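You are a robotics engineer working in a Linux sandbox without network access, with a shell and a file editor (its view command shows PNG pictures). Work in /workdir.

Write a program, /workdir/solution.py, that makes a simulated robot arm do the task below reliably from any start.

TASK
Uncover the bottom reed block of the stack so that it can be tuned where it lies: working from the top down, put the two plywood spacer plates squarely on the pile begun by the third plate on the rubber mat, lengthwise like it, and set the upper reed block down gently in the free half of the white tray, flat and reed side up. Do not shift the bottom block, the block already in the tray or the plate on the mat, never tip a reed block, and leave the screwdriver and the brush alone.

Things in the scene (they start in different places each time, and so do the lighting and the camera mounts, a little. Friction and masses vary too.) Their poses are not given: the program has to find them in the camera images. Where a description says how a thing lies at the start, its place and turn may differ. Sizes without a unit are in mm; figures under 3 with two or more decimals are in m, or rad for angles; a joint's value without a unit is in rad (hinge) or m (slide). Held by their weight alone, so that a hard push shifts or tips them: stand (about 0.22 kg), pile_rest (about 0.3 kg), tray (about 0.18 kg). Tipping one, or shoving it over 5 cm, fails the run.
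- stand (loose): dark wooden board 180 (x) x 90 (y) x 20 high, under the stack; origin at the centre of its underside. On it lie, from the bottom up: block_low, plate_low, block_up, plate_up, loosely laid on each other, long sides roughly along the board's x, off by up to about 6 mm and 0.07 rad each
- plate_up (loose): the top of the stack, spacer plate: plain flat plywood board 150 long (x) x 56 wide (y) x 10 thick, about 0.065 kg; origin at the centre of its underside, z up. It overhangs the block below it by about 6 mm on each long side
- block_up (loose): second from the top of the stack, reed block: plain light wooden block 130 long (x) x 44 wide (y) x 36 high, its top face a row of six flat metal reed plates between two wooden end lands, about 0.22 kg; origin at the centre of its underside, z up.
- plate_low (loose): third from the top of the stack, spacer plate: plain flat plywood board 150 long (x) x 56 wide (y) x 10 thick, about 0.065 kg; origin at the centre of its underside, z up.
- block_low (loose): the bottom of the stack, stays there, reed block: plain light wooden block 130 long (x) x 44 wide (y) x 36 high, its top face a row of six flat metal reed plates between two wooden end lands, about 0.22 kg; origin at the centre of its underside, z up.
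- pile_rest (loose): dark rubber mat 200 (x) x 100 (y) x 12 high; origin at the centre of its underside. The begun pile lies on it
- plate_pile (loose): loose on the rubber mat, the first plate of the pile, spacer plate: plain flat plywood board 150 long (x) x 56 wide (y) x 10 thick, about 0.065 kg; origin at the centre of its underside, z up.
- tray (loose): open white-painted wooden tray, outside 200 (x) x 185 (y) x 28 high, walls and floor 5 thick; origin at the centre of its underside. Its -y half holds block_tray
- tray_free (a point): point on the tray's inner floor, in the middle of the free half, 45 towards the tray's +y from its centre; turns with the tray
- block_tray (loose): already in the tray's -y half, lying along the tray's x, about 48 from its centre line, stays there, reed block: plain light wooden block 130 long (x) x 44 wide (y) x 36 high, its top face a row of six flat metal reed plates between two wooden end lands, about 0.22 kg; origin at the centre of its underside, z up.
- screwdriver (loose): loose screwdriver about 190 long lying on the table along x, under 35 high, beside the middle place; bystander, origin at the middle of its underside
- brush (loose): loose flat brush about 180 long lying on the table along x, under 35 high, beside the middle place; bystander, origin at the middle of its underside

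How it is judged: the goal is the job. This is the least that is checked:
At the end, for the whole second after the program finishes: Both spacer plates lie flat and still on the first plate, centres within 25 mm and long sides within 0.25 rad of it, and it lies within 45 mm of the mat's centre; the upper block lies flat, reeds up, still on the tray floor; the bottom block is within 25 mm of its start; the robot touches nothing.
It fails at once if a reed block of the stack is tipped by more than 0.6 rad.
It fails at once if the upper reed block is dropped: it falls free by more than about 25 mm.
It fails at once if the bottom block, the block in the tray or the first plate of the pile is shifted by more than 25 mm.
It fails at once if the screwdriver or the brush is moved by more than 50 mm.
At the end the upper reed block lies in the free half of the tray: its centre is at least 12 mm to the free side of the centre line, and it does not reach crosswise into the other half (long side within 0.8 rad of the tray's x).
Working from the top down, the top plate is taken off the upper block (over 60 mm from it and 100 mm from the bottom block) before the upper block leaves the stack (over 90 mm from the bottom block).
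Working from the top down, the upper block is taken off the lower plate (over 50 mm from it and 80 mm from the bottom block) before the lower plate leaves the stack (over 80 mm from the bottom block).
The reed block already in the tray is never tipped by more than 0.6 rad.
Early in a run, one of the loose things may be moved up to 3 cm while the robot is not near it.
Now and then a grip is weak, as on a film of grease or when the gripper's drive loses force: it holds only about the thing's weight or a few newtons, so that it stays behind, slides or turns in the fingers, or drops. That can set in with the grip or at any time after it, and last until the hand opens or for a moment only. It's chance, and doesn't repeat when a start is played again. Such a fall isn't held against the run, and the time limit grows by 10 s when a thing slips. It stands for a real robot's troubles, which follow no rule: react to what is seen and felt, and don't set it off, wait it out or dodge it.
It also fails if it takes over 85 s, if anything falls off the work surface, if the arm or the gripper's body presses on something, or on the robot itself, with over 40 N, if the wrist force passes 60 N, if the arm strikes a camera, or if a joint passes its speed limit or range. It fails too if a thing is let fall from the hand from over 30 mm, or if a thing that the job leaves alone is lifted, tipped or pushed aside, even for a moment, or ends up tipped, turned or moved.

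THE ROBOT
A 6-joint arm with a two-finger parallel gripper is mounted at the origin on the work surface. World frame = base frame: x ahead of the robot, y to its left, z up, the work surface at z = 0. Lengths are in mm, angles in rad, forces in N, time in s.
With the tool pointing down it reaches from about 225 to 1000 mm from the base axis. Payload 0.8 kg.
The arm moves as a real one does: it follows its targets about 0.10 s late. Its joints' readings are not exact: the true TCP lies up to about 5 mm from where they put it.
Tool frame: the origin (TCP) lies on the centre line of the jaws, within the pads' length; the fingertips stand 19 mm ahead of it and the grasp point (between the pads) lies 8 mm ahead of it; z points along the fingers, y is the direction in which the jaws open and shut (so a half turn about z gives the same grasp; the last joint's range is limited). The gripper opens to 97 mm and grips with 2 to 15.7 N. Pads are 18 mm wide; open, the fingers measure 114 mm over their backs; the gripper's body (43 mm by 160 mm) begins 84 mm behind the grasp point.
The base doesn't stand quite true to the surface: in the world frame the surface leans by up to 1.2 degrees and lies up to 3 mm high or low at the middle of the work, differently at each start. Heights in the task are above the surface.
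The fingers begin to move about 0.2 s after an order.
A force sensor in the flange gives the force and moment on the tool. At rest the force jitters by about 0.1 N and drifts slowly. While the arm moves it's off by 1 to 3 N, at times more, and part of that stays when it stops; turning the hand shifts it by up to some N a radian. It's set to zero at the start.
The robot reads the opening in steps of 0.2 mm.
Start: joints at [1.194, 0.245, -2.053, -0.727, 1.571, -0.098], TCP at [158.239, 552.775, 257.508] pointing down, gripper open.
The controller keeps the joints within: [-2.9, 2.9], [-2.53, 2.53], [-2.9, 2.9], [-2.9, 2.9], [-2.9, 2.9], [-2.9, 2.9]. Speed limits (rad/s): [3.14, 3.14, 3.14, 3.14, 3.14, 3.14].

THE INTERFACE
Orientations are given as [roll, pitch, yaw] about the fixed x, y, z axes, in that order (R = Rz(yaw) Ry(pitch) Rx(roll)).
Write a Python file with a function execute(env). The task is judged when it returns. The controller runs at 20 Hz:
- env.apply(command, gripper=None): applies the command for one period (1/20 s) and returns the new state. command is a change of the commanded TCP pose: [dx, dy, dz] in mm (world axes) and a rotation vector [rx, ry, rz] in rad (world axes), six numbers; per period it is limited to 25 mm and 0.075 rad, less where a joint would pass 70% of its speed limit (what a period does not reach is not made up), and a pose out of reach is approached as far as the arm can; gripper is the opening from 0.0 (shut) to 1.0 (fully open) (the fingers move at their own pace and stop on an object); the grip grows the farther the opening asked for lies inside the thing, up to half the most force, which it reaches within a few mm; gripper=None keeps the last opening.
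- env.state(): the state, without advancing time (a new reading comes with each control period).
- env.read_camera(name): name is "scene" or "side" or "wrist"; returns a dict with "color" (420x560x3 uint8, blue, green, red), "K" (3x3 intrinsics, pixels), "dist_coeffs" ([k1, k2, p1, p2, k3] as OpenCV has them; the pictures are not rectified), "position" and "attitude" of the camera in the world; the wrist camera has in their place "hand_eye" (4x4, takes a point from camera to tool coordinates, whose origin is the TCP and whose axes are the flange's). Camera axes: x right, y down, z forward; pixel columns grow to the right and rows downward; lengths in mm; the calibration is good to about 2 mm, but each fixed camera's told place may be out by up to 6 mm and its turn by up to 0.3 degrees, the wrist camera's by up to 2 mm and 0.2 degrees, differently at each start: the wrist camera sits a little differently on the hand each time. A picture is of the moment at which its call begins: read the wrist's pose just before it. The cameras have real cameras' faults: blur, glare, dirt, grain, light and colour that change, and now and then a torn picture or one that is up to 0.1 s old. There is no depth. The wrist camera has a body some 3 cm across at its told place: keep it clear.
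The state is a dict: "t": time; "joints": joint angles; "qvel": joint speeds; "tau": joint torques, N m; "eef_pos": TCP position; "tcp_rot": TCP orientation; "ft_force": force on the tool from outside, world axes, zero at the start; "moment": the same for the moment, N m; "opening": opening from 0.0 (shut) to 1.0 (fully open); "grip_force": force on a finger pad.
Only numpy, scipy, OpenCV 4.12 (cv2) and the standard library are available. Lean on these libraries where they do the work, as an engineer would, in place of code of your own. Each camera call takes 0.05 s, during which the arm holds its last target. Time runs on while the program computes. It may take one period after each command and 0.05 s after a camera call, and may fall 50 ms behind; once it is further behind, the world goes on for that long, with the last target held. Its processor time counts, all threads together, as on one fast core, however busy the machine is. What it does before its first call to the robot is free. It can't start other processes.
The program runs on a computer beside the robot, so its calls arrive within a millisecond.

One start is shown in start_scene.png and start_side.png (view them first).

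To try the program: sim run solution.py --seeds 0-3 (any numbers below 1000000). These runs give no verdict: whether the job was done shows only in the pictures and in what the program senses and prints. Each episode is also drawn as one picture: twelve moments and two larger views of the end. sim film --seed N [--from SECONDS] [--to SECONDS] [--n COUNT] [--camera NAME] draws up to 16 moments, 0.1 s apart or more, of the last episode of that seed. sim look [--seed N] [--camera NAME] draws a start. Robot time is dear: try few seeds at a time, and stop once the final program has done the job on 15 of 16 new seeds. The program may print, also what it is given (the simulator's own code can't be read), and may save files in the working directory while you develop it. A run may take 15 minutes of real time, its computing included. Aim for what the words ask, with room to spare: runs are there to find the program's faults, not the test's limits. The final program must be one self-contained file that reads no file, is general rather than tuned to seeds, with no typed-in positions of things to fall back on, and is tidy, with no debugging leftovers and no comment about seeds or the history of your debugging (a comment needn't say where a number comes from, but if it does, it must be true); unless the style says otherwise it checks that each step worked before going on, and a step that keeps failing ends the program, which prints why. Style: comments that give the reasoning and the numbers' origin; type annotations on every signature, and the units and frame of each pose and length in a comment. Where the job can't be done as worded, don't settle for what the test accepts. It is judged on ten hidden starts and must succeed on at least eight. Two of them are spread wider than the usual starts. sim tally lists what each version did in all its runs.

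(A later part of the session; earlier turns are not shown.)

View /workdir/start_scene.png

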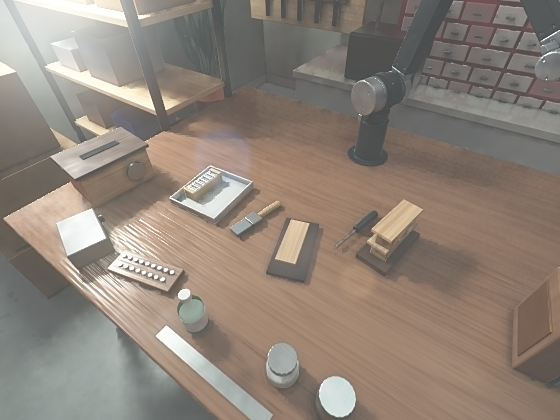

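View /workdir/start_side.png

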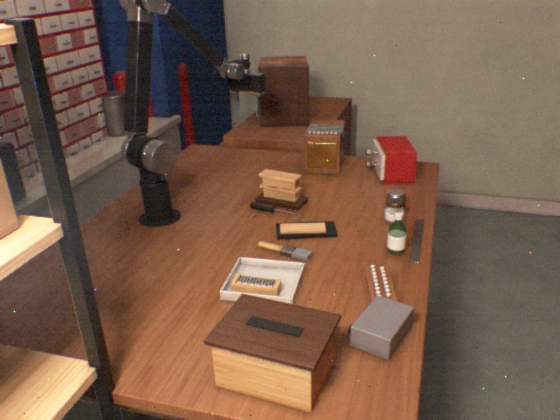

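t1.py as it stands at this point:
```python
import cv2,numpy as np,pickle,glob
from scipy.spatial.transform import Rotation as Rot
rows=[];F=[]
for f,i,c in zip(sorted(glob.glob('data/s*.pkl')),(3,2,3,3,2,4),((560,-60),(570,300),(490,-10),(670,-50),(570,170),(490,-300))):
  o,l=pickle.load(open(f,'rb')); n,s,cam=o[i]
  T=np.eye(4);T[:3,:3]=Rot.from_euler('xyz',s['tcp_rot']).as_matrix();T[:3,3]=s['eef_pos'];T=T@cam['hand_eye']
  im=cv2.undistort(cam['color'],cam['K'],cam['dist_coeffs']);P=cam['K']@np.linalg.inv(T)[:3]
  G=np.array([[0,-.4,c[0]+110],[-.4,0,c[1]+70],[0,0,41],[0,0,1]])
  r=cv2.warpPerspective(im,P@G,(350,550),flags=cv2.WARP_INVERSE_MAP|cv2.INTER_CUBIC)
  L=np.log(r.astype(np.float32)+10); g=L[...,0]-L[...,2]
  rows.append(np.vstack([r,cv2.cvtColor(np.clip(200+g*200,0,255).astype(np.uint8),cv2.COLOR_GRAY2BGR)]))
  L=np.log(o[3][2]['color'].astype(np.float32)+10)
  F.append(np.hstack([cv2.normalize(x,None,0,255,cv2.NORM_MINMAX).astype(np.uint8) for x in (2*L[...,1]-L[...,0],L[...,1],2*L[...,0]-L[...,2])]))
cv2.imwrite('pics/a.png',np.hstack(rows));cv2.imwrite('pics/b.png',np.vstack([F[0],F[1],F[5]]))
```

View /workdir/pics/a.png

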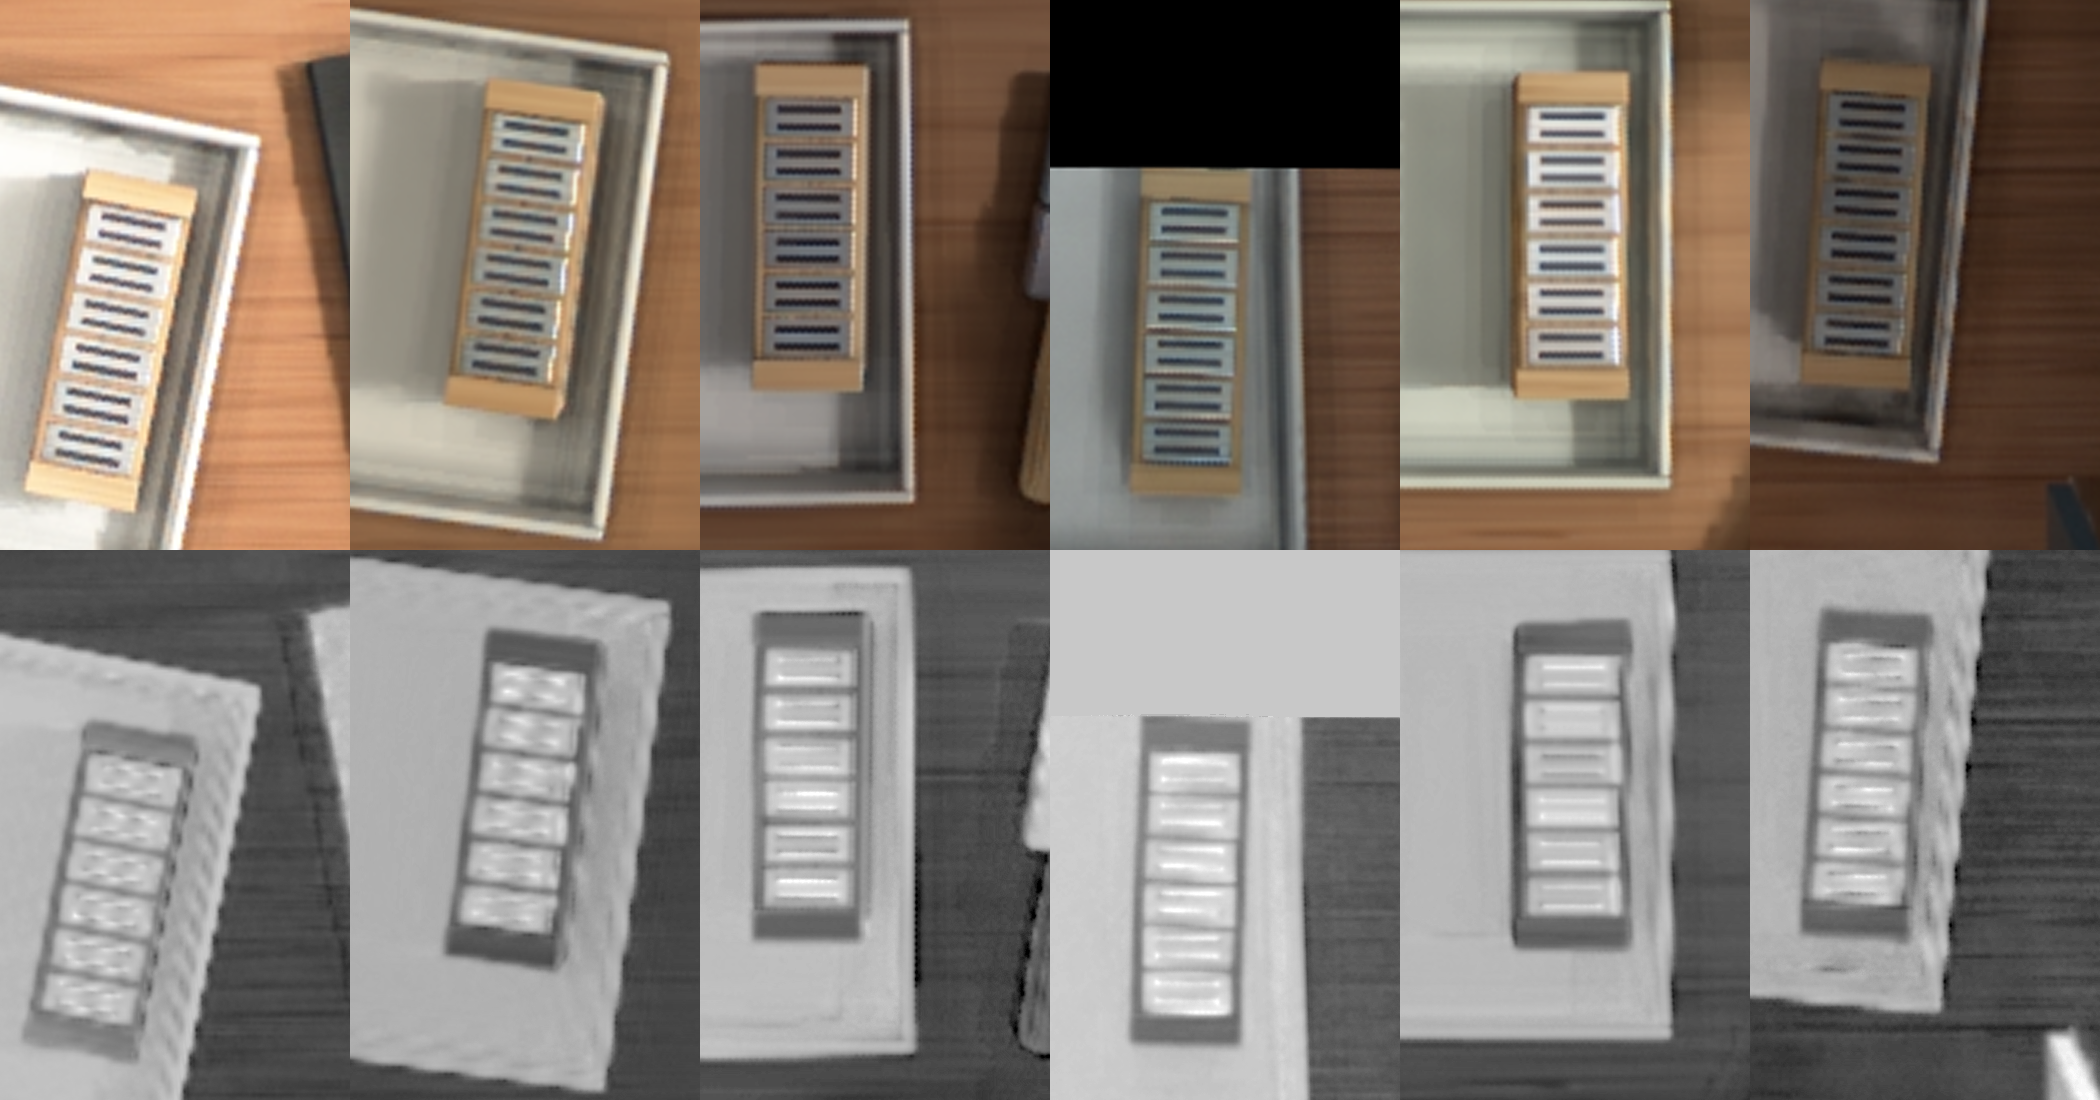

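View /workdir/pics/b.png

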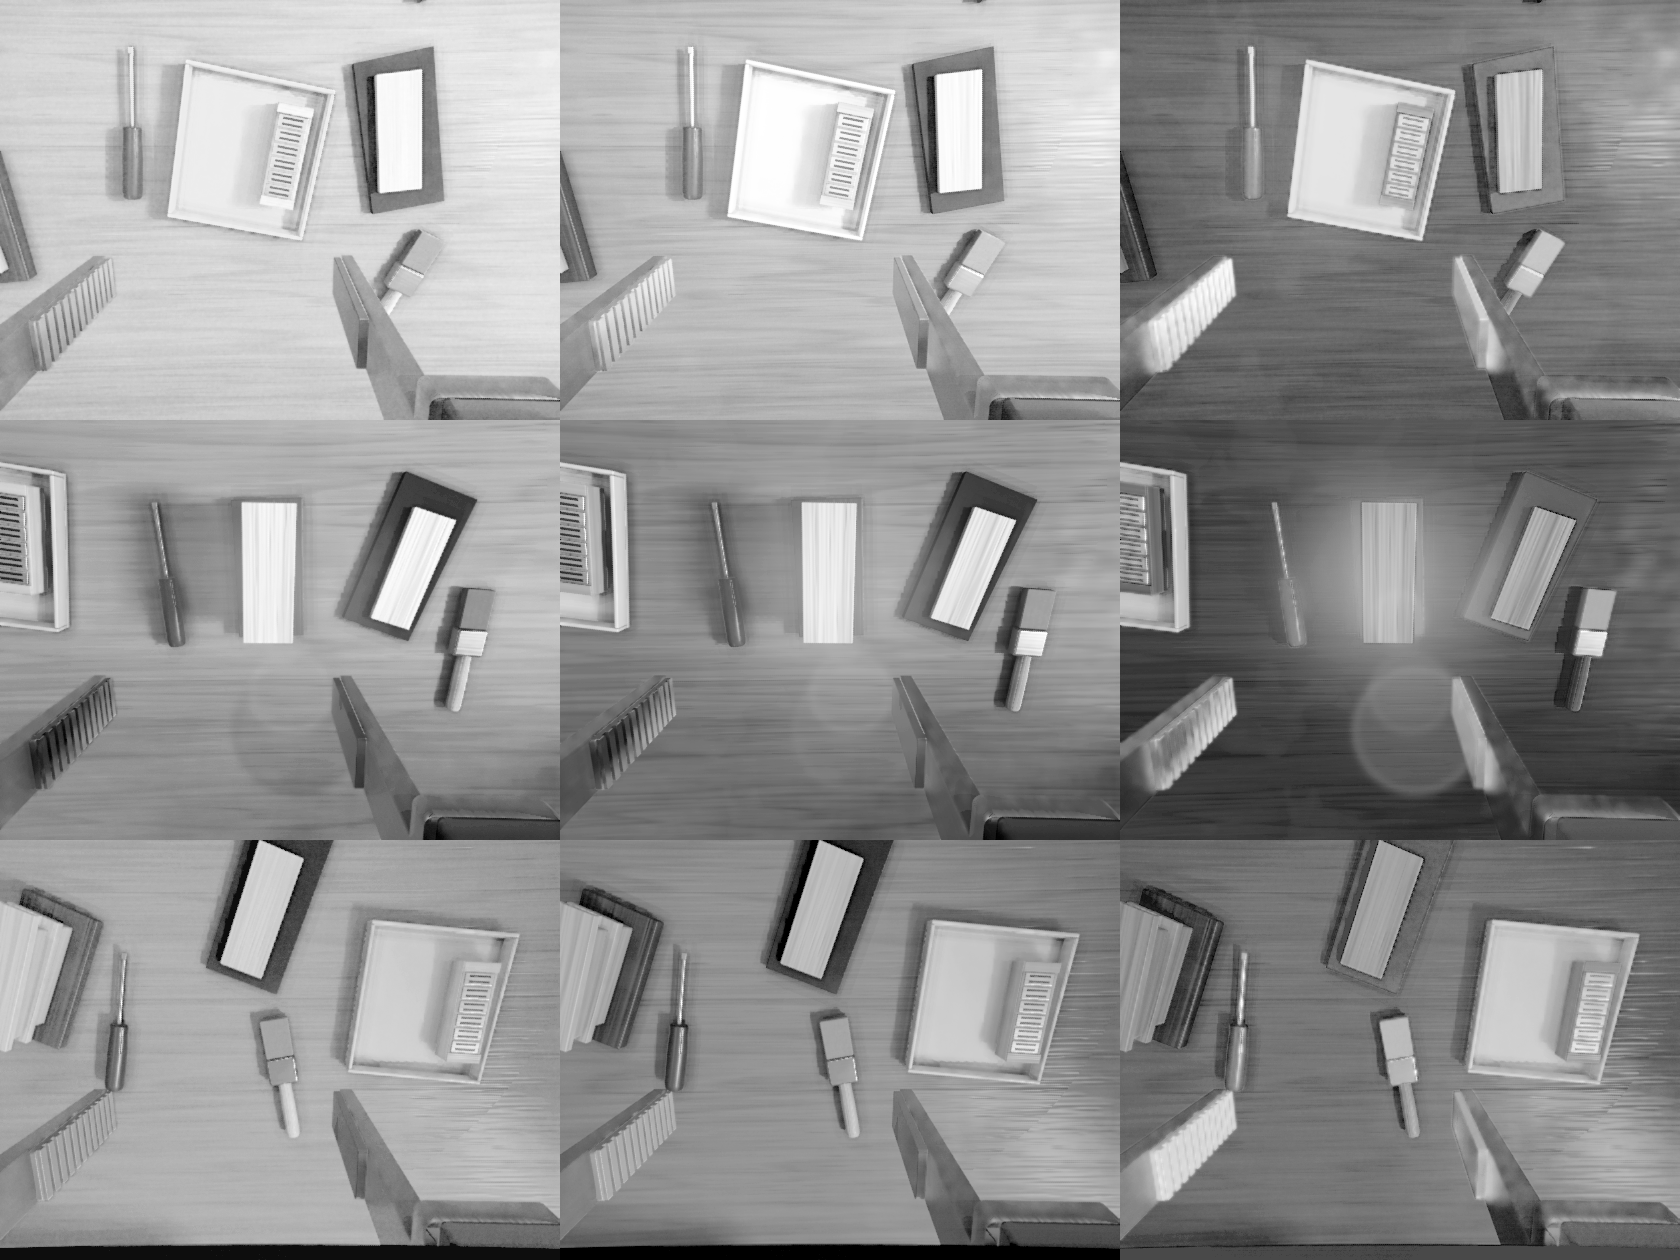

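```bash
cd /workdir; cat > solution.py <<'E'
"""Unstack two spacer plates and a reed block, leaving the bottom block uncovered.

The wrist camera surveys the table from above and then measures each thing again from
close by, just before it is needed.  That cancels most of the arm's own error and
catches things that were moved meanwhile.  Heights that matter are felt, not seen.
Each transfer is a loop of look, grip, check, carry, set down, look again.

Conventions: lengths in mm, angles in rad, forces in N, times in s.  A pose is a 4x4
matrix, in the world (base) frame unless said otherwise.  A thing's pose is that of the
centre of its top face, x along its length and z up.  Tool poses are those of the TCP.
"""
from __future__ import annotations

from dataclasses import dataclass
from itertools import product
from typing import Any, Callable, Sequence

import cv2
import numpy as np
from scipy.ndimage import map_coordinates, uniform_filter1d
from scipy.optimize import least_squares
from scipy.spatial.transform import Rotation

Array = np.ndarray

# ---- The robot, from its data sheet -------------------------------------------------
PERIOD = 0.05          # s, one control step
FULL_OPENING = 97.0    # mm between the pads
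TIP = 19.0             # mm from the TCP to the fingertips, along tool z

# ---- Heights above the table, mm, summed from the task's sizes -----------------------
STACK_TOP = 112.0      # stand 20 + two blocks of 36 + two plates of 10
PILE_TOP = 22.0        # mat 12 + first plate 10
TRAY_RIM = 28.0
TRAY_FLOOR = 5.0


@dataclass(frozen=True)
class Face:
    """A rectangle that is brighter than its surroundings in one mix of log colours."""
    length: float                       # mm
    width: float                        # mm
    mix: tuple[float, float, float]     # weights of log blue, log green, log red


# Logarithms make an edge's contrast independent of how strong the light is.
PLATE_FACE = Face(150.0, 56.0, (-1.0, 2.0, 0.0))   # light yellow, also against white
RIM_FACE = Face(200.0, 185.0, (2.0, 0.0, -1.0))    # white against the red-brown table
# A block's outline is wood on wood, but its field of grey reed plates stands out.
# The field's size was measured in rectified wrist pictures.
REED_FACE = Face(104.0, 36.0, (1.0, 0.0, -1.0))


@dataclass(frozen=True)
class Kind:
    """What the hand needs to know about a plate or a block."""
    face: Face
    length: float    # mm
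    width: float     # mm, between the pads
    height: float    # mm
    depth: float     # mm that the fingertips reach below the top face


# The tips stay 2 mm above a plate's underside, so they can't catch what lies beneath.
PLATE = Kind(PLATE_FACE, 150.0, 56.0, 10.0, 8.0)
# A deep grip leaves a sliding block some way to go; the tips still clear the floor.
BLOCK = Kind(REED_FACE, 130.0, 44.0, 36.0, 26.0)


class StepFailed(Exception):
    """A step did not work, but trying again may help."""


class GiveUp(Exception):
    """The job can't be carried on."""


# ---- Poses ---------------------------------------------------------------------------
def pose_of(xyz: Sequence[float], rpy: Sequence[float] = (0.0, 0.0, 0.0)) -> Array:
    """Pose from a position (mm) and roll, pitch, yaw (rad), in the caller's frame."""
    pose = np.eye(4)
    pose[:3, :3] = Rotation.from_euler("xyz", rpy).as_matrix()
    pose[:3, 3] = xyz
    return pose


def apply_pose(pose: Array, points: Array) -> Array:
    """Points (..., 3; mm) taken from the pose's own frame to its parent frame."""
    return points @ pose[:3, :3].T + pose[:3, 3]


def yaw_of(pose: Array) -> float:
    """Heading of the pose's x axis, rad."""
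    return float(np.arctan2(pose[1, 0], pose[0, 0]))


def tilt_of(pose: Array) -> float:
    """Angle between the pose's z axis and its parent frame's z line, rad."""
    return float(np.arccos(min(1.0, abs(pose[2, 2]))))


def half_turn(angle: float) -> float:
    """The angle (rad) folded into +-pi/2: a rectangle looks the same turned by pi."""
    return (angle + np.pi / 2) % np.pi - np.pi / 2


def at_height(pose: Array, z: float) -> Array:
    """The same pose at world height z (mm)."""
    moved = pose.copy()
    moved[2, 3] = z
    return moved


def raised(pose: Array, dz: float) -> Array:
    """The same pose dz mm higher in the world."""
    return at_height(pose, pose[2, 3] + dz)


def levelled(pose: Array) -> Array:
    """The same place and heading (folded, to spare the wrist), lying flat."""
    return pose_of(pose[:3, 3], (0.0, 0.0, half_turn(yaw_of(pose))))


def tool_over(pose: Array, gap: float, x: float = 0.0, y: float = 0.0) -> Array:
    """Tool pose facing a top face, tips `gap` mm off it, at x, y (mm, face frame)."""
    return pose @ pose_of((x, y, gap + TIP), (np.pi, 0.0, 0.0))


def apart(a: Array, b: Array) -> float:
    """Horizontal distance between two world poses, mm."""
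    return float(np.linalg.norm(a[:2, 3] - b[:2, 3]))


def box_corners(x: Sequence[float], y: Sequence[float], z: Sequence[float]) -> Array:
    """The eight corners of a box given by its limits, mm."""
    return np.array(list(product(x, y, z)), float)


# ---- Vision --------------------------------------------------------------------------
class View:
    """One undistorted wrist picture, its pose, and which pixels show the scene."""

    def __init__(self, shot: dict[str, Any], tool: Array, opening: float) -> None:
        """`tool` is the TCP's world pose and `opening` the jaw gap (mm) at the shot."""
        picture = cv2.undistort(shot["color"], shot["K"], shot["dist_coeffs"])
        # The offset of 10 grey levels keeps the grain of dark parts from blowing up.
        self.log = cv2.GaussianBlur(np.log(picture.astype(np.float32) + 10), (0, 0), 0.8)
        self.tool = tool
        self.camera = tool @ shot["hand_eye"]
        self.focal = float(shot["K"][0, 0])                          # pixels
        self.matrix = shot["K"] @ np.linalg.inv(self.camera)[:3]     # world mm -> pixels
        self.clear = np.zeros(picture.shape[:2], np.uint8)
        self.clear[5:-20, 5:-5] = 1      # the gripper's body can show in the last rows
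        for side in (-1, 1):             # finger and carriage, tool frame, 2 mm to spare
            inner = side * (opening / 2 - 2)
            self.hide(tool, box_corners((-11, 11), (inner, inner + side * 11), (TIP + 2, -25)))
            self.hide(tool, box_corners((-14, 14), (inner, inner + side * 14), (-25, -65)))
            self.hide(tool, box_corners((-24, 24), (inner, inner + side * 50), (-60, -76)))

    def project(self, points: Array) -> Array:
        """Pixel (column, row) of each world point (..., 3; mm)."""
        seen = points @ self.matrix[:, :3].T + self.matrix[:, 3]
        return seen[..., :2] / seen[..., 2:]

    def hide(self, pose: Array, corners: Array) -> None:
        """Rule out the pixels covered by a convex body (corners in mm, frame `pose`)."""
        outline = np.round(self.project(apply_pose(pose, corners))).astype(np.int32)
        cv2.fillConvexPoly(self.clear, cv2.convexHull(outline), 0)

    def channel(self, face: Face) -> Array:
        """The picture in the colour mix in which the face is bright."""
        return self.log @ np.float32(face.mix)


@dataclass
class Sighting:
    """A face fitted to pictures."""
    pose: Array       # world
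    support: float    # share of the outline in view that has an edge under it
    in_view: float    # share of the outline in view, in the best picture

    def good(self) -> bool:
        """A chance fit lines up with a side or two; a true one with nearly all four."""
        return self.support > 0.7 and self.in_view > 0.3


def outline_of(face: Face, count: int) -> tuple[Array, Array]:
    """Points (4 sides, count, 3; mm, face frame) and their inward unit normals."""
    along = np.linspace(-0.92, 0.92, count)     # short of the corners, which blur
    ones, zeros = np.ones(count), np.zeros(count)
    units = [(along, ones), (along, -ones), (ones, along), (-ones, along)]
    points = np.array([np.c_[x * face.length / 2, y * face.width / 2, zeros] for x, y in units])
    inward = np.array([(0, -1, 0), (0, 1, 0), (-1, 0, 0), (1, 0, 0)], float)
    return points, np.repeat(inward[:, None], count, axis=1)


def search(views: Sequence[View], face: Face, centre: Array, reach: tuple[float, float],
           turn: float, cell: float, count: int = 1) -> list[tuple[float, Array]]:
    """The best (score, world pose) matches of a face in the plane of the pose `centre`.

    It looks `reach` mm along that pose's x and y and `turn` rad either way.  The pictures
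    are warped onto the plane in cells of `cell` mm and their edge directions averaged, so
    only a rectangle of the right size at the right height agrees in all of them.
    """
    radius = int(np.hypot(face.length, face.width) / 2 / cell) + 2     # cells
    half = (np.array(reach) / cell).astype(int) + radius               # cells
    size = tuple(int(n) for n in 2 * half + 1)
    grid = centre @ np.array([[cell, 0, -half[0] * cell], [0, cell, -half[1] * cell],
                              [0, 0, 0], [0, 0, 1]])
    field = np.zeros((size[1], size[0], 2), np.float32)
    cover = np.zeros((size[1], size[0], 1), np.float32)
    for view in views:
        warp, flags = view.matrix @ grid, cv2.WARP_INVERSE_MAP | cv2.INTER_LINEAR
        pixels_per_cell = cell * view.focal / abs(view.camera[2, 3] - centre[2, 3])
        smooth = cv2.GaussianBlur(view.channel(face), (0, 0), 0.4 * pixels_per_cell)
        flat = cv2.warpPerspective(smooth, warp, size, flags=flags)
        clear = cv2.warpPerspective(view.clear, warp, size, flags=flags)
        clear = cv2.erode(clear, np.ones((3, 3), np.uint8))[..., None]
        slope = np.dstack([cv2.Sobel(flat, cv2.CV_32F, 1, 0), cv2.Sobel(flat, cv2.CV_32F, 0, 1)])
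        # Saturating lets a whole faint outline beat one harsh edge; a step of 10 %
        # (0.4 after Sobel) counts half, and wood grain less.
        field += clear * slope / (np.linalg.norm(slope, axis=2, keepdims=True) + 0.4)
        cover += clear
    field /= np.maximum(cover, 1)

    points, normals = (a.reshape(-1, 3) for a in outline_of(face, 60))
    step = cell / radius / cell * 1.3     # rad: turns a corner by little more than a cell
    yaws = np.linspace(-turn, turn, 2 * int(np.ceil(turn / step)) + 1)
    scores = []
    for yaw in yaws:
        spin = pose_of((0, 0, 0), (0, 0, yaw))
        cells = np.round(apply_pose(spin, points) / cell).astype(int) + radius
        template = np.zeros((2 * radius + 1, 2 * radius + 1, 2), np.float32)
        np.add.at(template, (cells[:, 1], cells[:, 0]), apply_pose(spin, normals)[:, :2])
        scores.append(cv2.matchTemplate(field, template / len(points), cv2.TM_CCORR))
    best, best_yaw = np.max(scores, axis=0), np.argmax(scores, axis=0)
    matches = []
    for _ in range(count):
        _, score, _, (column, row) = cv2.minMaxLoc(best)
        x, y = (np.array([column, row]) + radius - half) * cell
        matches.append((score, centre @ pose_of((x, y, 0), (0, 0, yaws[best_yaw[row, column]]))))
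        cv2.circle(best, (column, row), int(face.width / 3 / cell), -1.0, -1)
    return matches


def find_edges(view: View, channel: Array, points: Array, normals: Array,
               span: int) -> tuple[Array, Array, Array, Array]:
    """The strongest inward rise within `span` pixels of each outline point (world, mm).

    Returns, per point: the edge's pixel, the unit normal in the picture, whether the
    point is in view, and whether an edge was found.
    """
    pixels = view.project(points)
    along = view.project(points + points[:, 1:2] - points[:, :1]) - pixels
    across = along[..., ::-1] * (1, -1)
    across *= np.sign(np.sum(across * (view.project(points + normals) - pixels), -1))[..., None]
    across /= np.linalg.norm(across, axis=-1, keepdims=True)
    offsets = np.arange(-span - 1, span + 1.1, 0.25)     # pixels
    probe = pixels[..., None, :] + offsets[:, None] * across[..., None, :]
    where = [probe[..., 1], probe[..., 0]]
    in_view = map_coordinates(view.clear, where, order=0).all(axis=-1)
    profile = map_coordinates(channel, where, order=1, mode="nearest")
    # The rise over two pixels, averaged with the neighbours along the side against grain.
    rise = uniform_filter1d((profile[..., 8:] - profile[..., :-8]) * in_view[..., None], 3, axis=1)
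    peak = rise.argmax(axis=-1)
    found = in_view & (rise.max(axis=-1) > 0.04) & (peak > 0) & (peak < rise.shape[-1] - 1)
    return pixels + offsets[peak + 4][..., None] * across, across, in_view, found


def fit(views: Sequence[View], face: Face, guess: Array, z_doubt: float = 5.0,
        tilt_doubt: float = 0.02, spans: Sequence[int] = (6, 3, 3)) -> Sighting:
    """Fit a face's outline to the pictures' edges, from a world pose a few mm out.

    `z_doubt` (mm) and `tilt_doubt` (rad) say how far height and tilt may stray from the
    guess; `spans` is how far (pixels) each round looks for edges.
    """
    points, normals = outline_of(face, 20)
    channels = [view.channel(face) for view in views]
    doubt = np.array([50.0, 50.0, z_doubt, tilt_doubt, tilt_doubt, 1.0])
    change = np.zeros(6)     # x, y, z (mm), roll, pitch, yaw (rad) in the guess's frame
    edges: list[tuple[Array, Array, Array, Array]] = []

    def misses(trial: Array) -> Array:
        """Distances (pixels) from the outline to the edges that were found."""
        outline = apply_pose(guess @ pose_of(trial[:3], trial[3:]), points)
        return np.concatenate([np.sum((view.project(outline) - pixel) * across, -1)[found]
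                               for view, (pixel, across, _, found) in zip(views, edges)])

    def loss(squares: Array) -> Array:
        """Cauchy's loss for the edges, which may be wrong, and a plain one for the doubts."""
        rho = np.array([np.log1p(squares), 1 / (1 + squares), -1 / (1 + squares) ** 2])
        rho[:, -6:] = [squares[-6:], np.ones(6), np.zeros(6)]
        return rho

    for span in spans:
        pose = guess @ pose_of(change[:3], change[3:])
        edges = [find_edges(view, channel, apply_pose(pose, points), normals @ pose[:3, :3].T, span)
                 for view, channel in zip(views, channels)]
        # Neighbouring points share their errors, so the doubts weigh double.
        change = least_squares(lambda trial: np.r_[misses(trial), 2 * trial / doubt], change,
                               loss=loss, f_scale=span / 4, x_scale=[1, 1, 1, 0.02, 0.02, 0.02],
                               ftol=1e-3, max_nfev=10).x
    in_view = [edge[2] for edge in edges]
    support = np.sum(np.abs(misses(change)) < 1.5) / max(1, int(np.sum(in_view)))
    return Sighting(guess @ pose_of(change[:3], change[3:]), float(support),
                    float(max(np.mean(part) for part in in_view)))


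def find(views: Sequence[View], face: Face, guess: Array, reach: float = 45.0,
         turn: float = 0.3, z_doubt: float = 5.0, tilt_doubt: float = 0.02) -> Sighting:
    """Measure a face near a world pose.  45 mm covers a 3 cm move plus the survey's error."""
    _, match = search(views, face, guess, (reach, reach), turn, 2.0)[0]
    return fit(views, face, match, z_doubt, tilt_doubt)
E
cat > dbg.py <<'E'
import cv2,numpy as np,pickle,glob,time
import solution as S
np.set_printoptions(precision=2,suppress=True,linewidth=160)
def mkview(s,c): return S.View(c,S.pose_of(s['eef_pos'],s['tcp_rot']),s['opening']*97)
def pic(v):
    im=np.clip(np.exp(v.log)-10,0,255).astype(np.uint8); im[v.clear==0]=im[v.clear==0]//2+np.uint8([0,60,0]); return im
def draw(im,v,face,pose,col=(0,0,255)):
    for p in v.project(S.apply_pose(pose,S.outline_of(face,14)[0])).reshape(-1,2):
        if np.abs(p).max()<2000: cv2.circle(im,(int(p[0]*16),int(p[1]*16)),18,col,-1,cv2.LINE_AA,4)
def desc(p): return f'{p[:3,3]} yaw {S.yaw_of(p):.3f} tilt {S.tilt_of(p):.3f}'
E
cat > t2.py <<'E'
from dbg import *
rows=[]
for f in sorted(glob.glob('data/s*.pkl')):
  o,l=pickle.load(open(f,'rb')); V=[mkview(s,c) for n,s,c in o if n=='wrist']; I=[pic(v) for v in V]
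  print(f)
  for face,z in ((S.PLATE_FACE,112),(S.PLATE_FACE,22),(S.RIM_FACE,28),(S.REED_FACE,41)):
    t=time.process_time(); M=S.search(V,face,S.pose_of((570,0,z)),(280,500),np.pi/2,4.,3); t1=time.process_time()
    R=[S.fit(V,face,m[1],spans=(5,3,3)) for m in M]
    print(z,np.array([m[0] for m in M]),np.array([r.support for r in R]),desc(R[0].pose),round(t1-t,2),round(time.process_time()-t1,2))
    for im,v in zip(I,V): draw(im,v,face,R[0].pose)
  rows.append(np.hstack(I))
cv2.imwrite('pics/a.png',np.vstack(rows[2:]))
E
OMP_NUM_THREADS=1 python3 t2.py
```

View /workdir/pics/a.png

```text
data/s00_28734.pkl
112 [0.53 0.45 0.38] [0.72 0.46 0.28] [443.95 383.66 118.76] yaw 0.123 tilt 0.010 0.23 0.04
22 [0.91 0.46 0.45] [0.7  0.46 0.49] [ 561.11 -182.     24.09] yaw 0.107 tilt 0.003 0.23 0.04
28 [0.75 0.46 0.38] [0.68 0.58 0.51] [536.03  16.13  31.55] yaw -0.193 tilt 0.004 0.37 0.04
41 [0.62 0.48 0.47] [0.75 0.67 0.55] [534.49 -34.08  40.37] yaw -0.195 tilt 0.003 0.17 0.04
data/s01_9296.pkl
112 [0.79 0.63 0.59] [0.87 0.7  0.66] [543.74 -14.   111.62] yaw -0.018 tilt 0.009 0.24 0.04
22 [0.91 0.51 0.51] [1.   0.5  0.75] [ 539.23 -200.98   19.74] yaw -0.310 tilt 0.003 0.25 0.04
28 [0.74 0.48 0.48] [0.95 0.43 0.32] [573.29 347.24  35.23] yaw -0.138 tilt 0.034 0.38 0.05
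41 [0.71 0.51 0.46] [1.   0.85 0.29] [580.07 300.75  41.09] yaw -0.135 tilt 0.005 0.16 0.04
data/s02_47255.pkl
112 [0.8  0.53 0.51] [0.95 0.43 0.41] [ 411.9  -215.29  107.44] yaw 0.215 tilt 0.003 0.24 0.04
22 [0.93 0.57 0.48] [0.75 0.45 0.46] [594.   405.89  29.71] yaw -0.223 tilt 0.007 0.24 0.04
28 [0.77 0.41 0.39] [0.82 0.48 0.39] [491.83  67.92  25.9 ] yaw 0.012 tilt 0.025 0.35 0.04
41 [0.65 0.6  0.59] [0.74 0.5  0.49] [508.02  16.83  35.46] yaw -0.009 tilt 0.011 0.15 0.04
data/s03_46824.pkl
112 [0.77 0.44 0.44] [0.83 0.56 0.45] [ 453.48 -288.82  115.9 ] yaw 0.552 tilt 0.007 0.24 0.04
22 [0.62 0.45 0.45] [0.84 0.31 0.41] [666.05 211.64  21.41] yaw -0.039 tilt 0.003 0.24 0.03
28 [0.6  0.39 0.38] [0.85 0.5  0.43] [633.96  10.4   25.49] yaw 0.023 tilt 0.006 0.35 0.04
41 [0.66 0.56 0.46] [0.75 0.54 0.47] [647.55 -35.99  35.86] yaw -0.035 tilt 0.002 0.15 0.04
data/s04_41793.pkl
112 [0.61 0.56 0.46] [0.67 0.73 0.68] [575.51 268.32 114.6 ] yaw -0.007 tilt 0.003 0.23 0.04
22 [0.89 0.5  0.46] [0.74 0.56 0.71] [ 552.24 -277.78   24.08] yaw -0.148 tilt 0.010 0.24 0.04
28 [0.8  0.47 0.44] [0.93 0.41 0.4 ] [581.48 221.05  28.3 ] yaw -0.002 tilt 0.015 0.37 0.04
41 [0.69 0.45 0.43] [1.   0.44 0.64] [585.11 170.8   38.54] yaw 0.002 tilt 0.005 0.16 0.04
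data/s05_84214.pkl
112 [0.81 0.53 0.49] [0.56 0.52 0.41] [561.97 273.14 107.97] yaw -0.372 tilt 0.007 0.25 0.04
22 [0.88 0.49 0.45] [0.63 0.53 0.48] [637.11  -1.53  21.06] yaw -0.360 tilt 0.009 0.25 0.04
28 [0.88 0.42 0.39] [0.84 0.47 0.46] [ 518.53 -223.47   23.26] yaw -0.104 tilt 0.006 0.37 0.04
41 [0.59 0.43 0.39] [0.96 0.51 0.54] [ 510.03 -275.87   32.92] yaw -0.067 tilt 0.005 0.17 0.04
```

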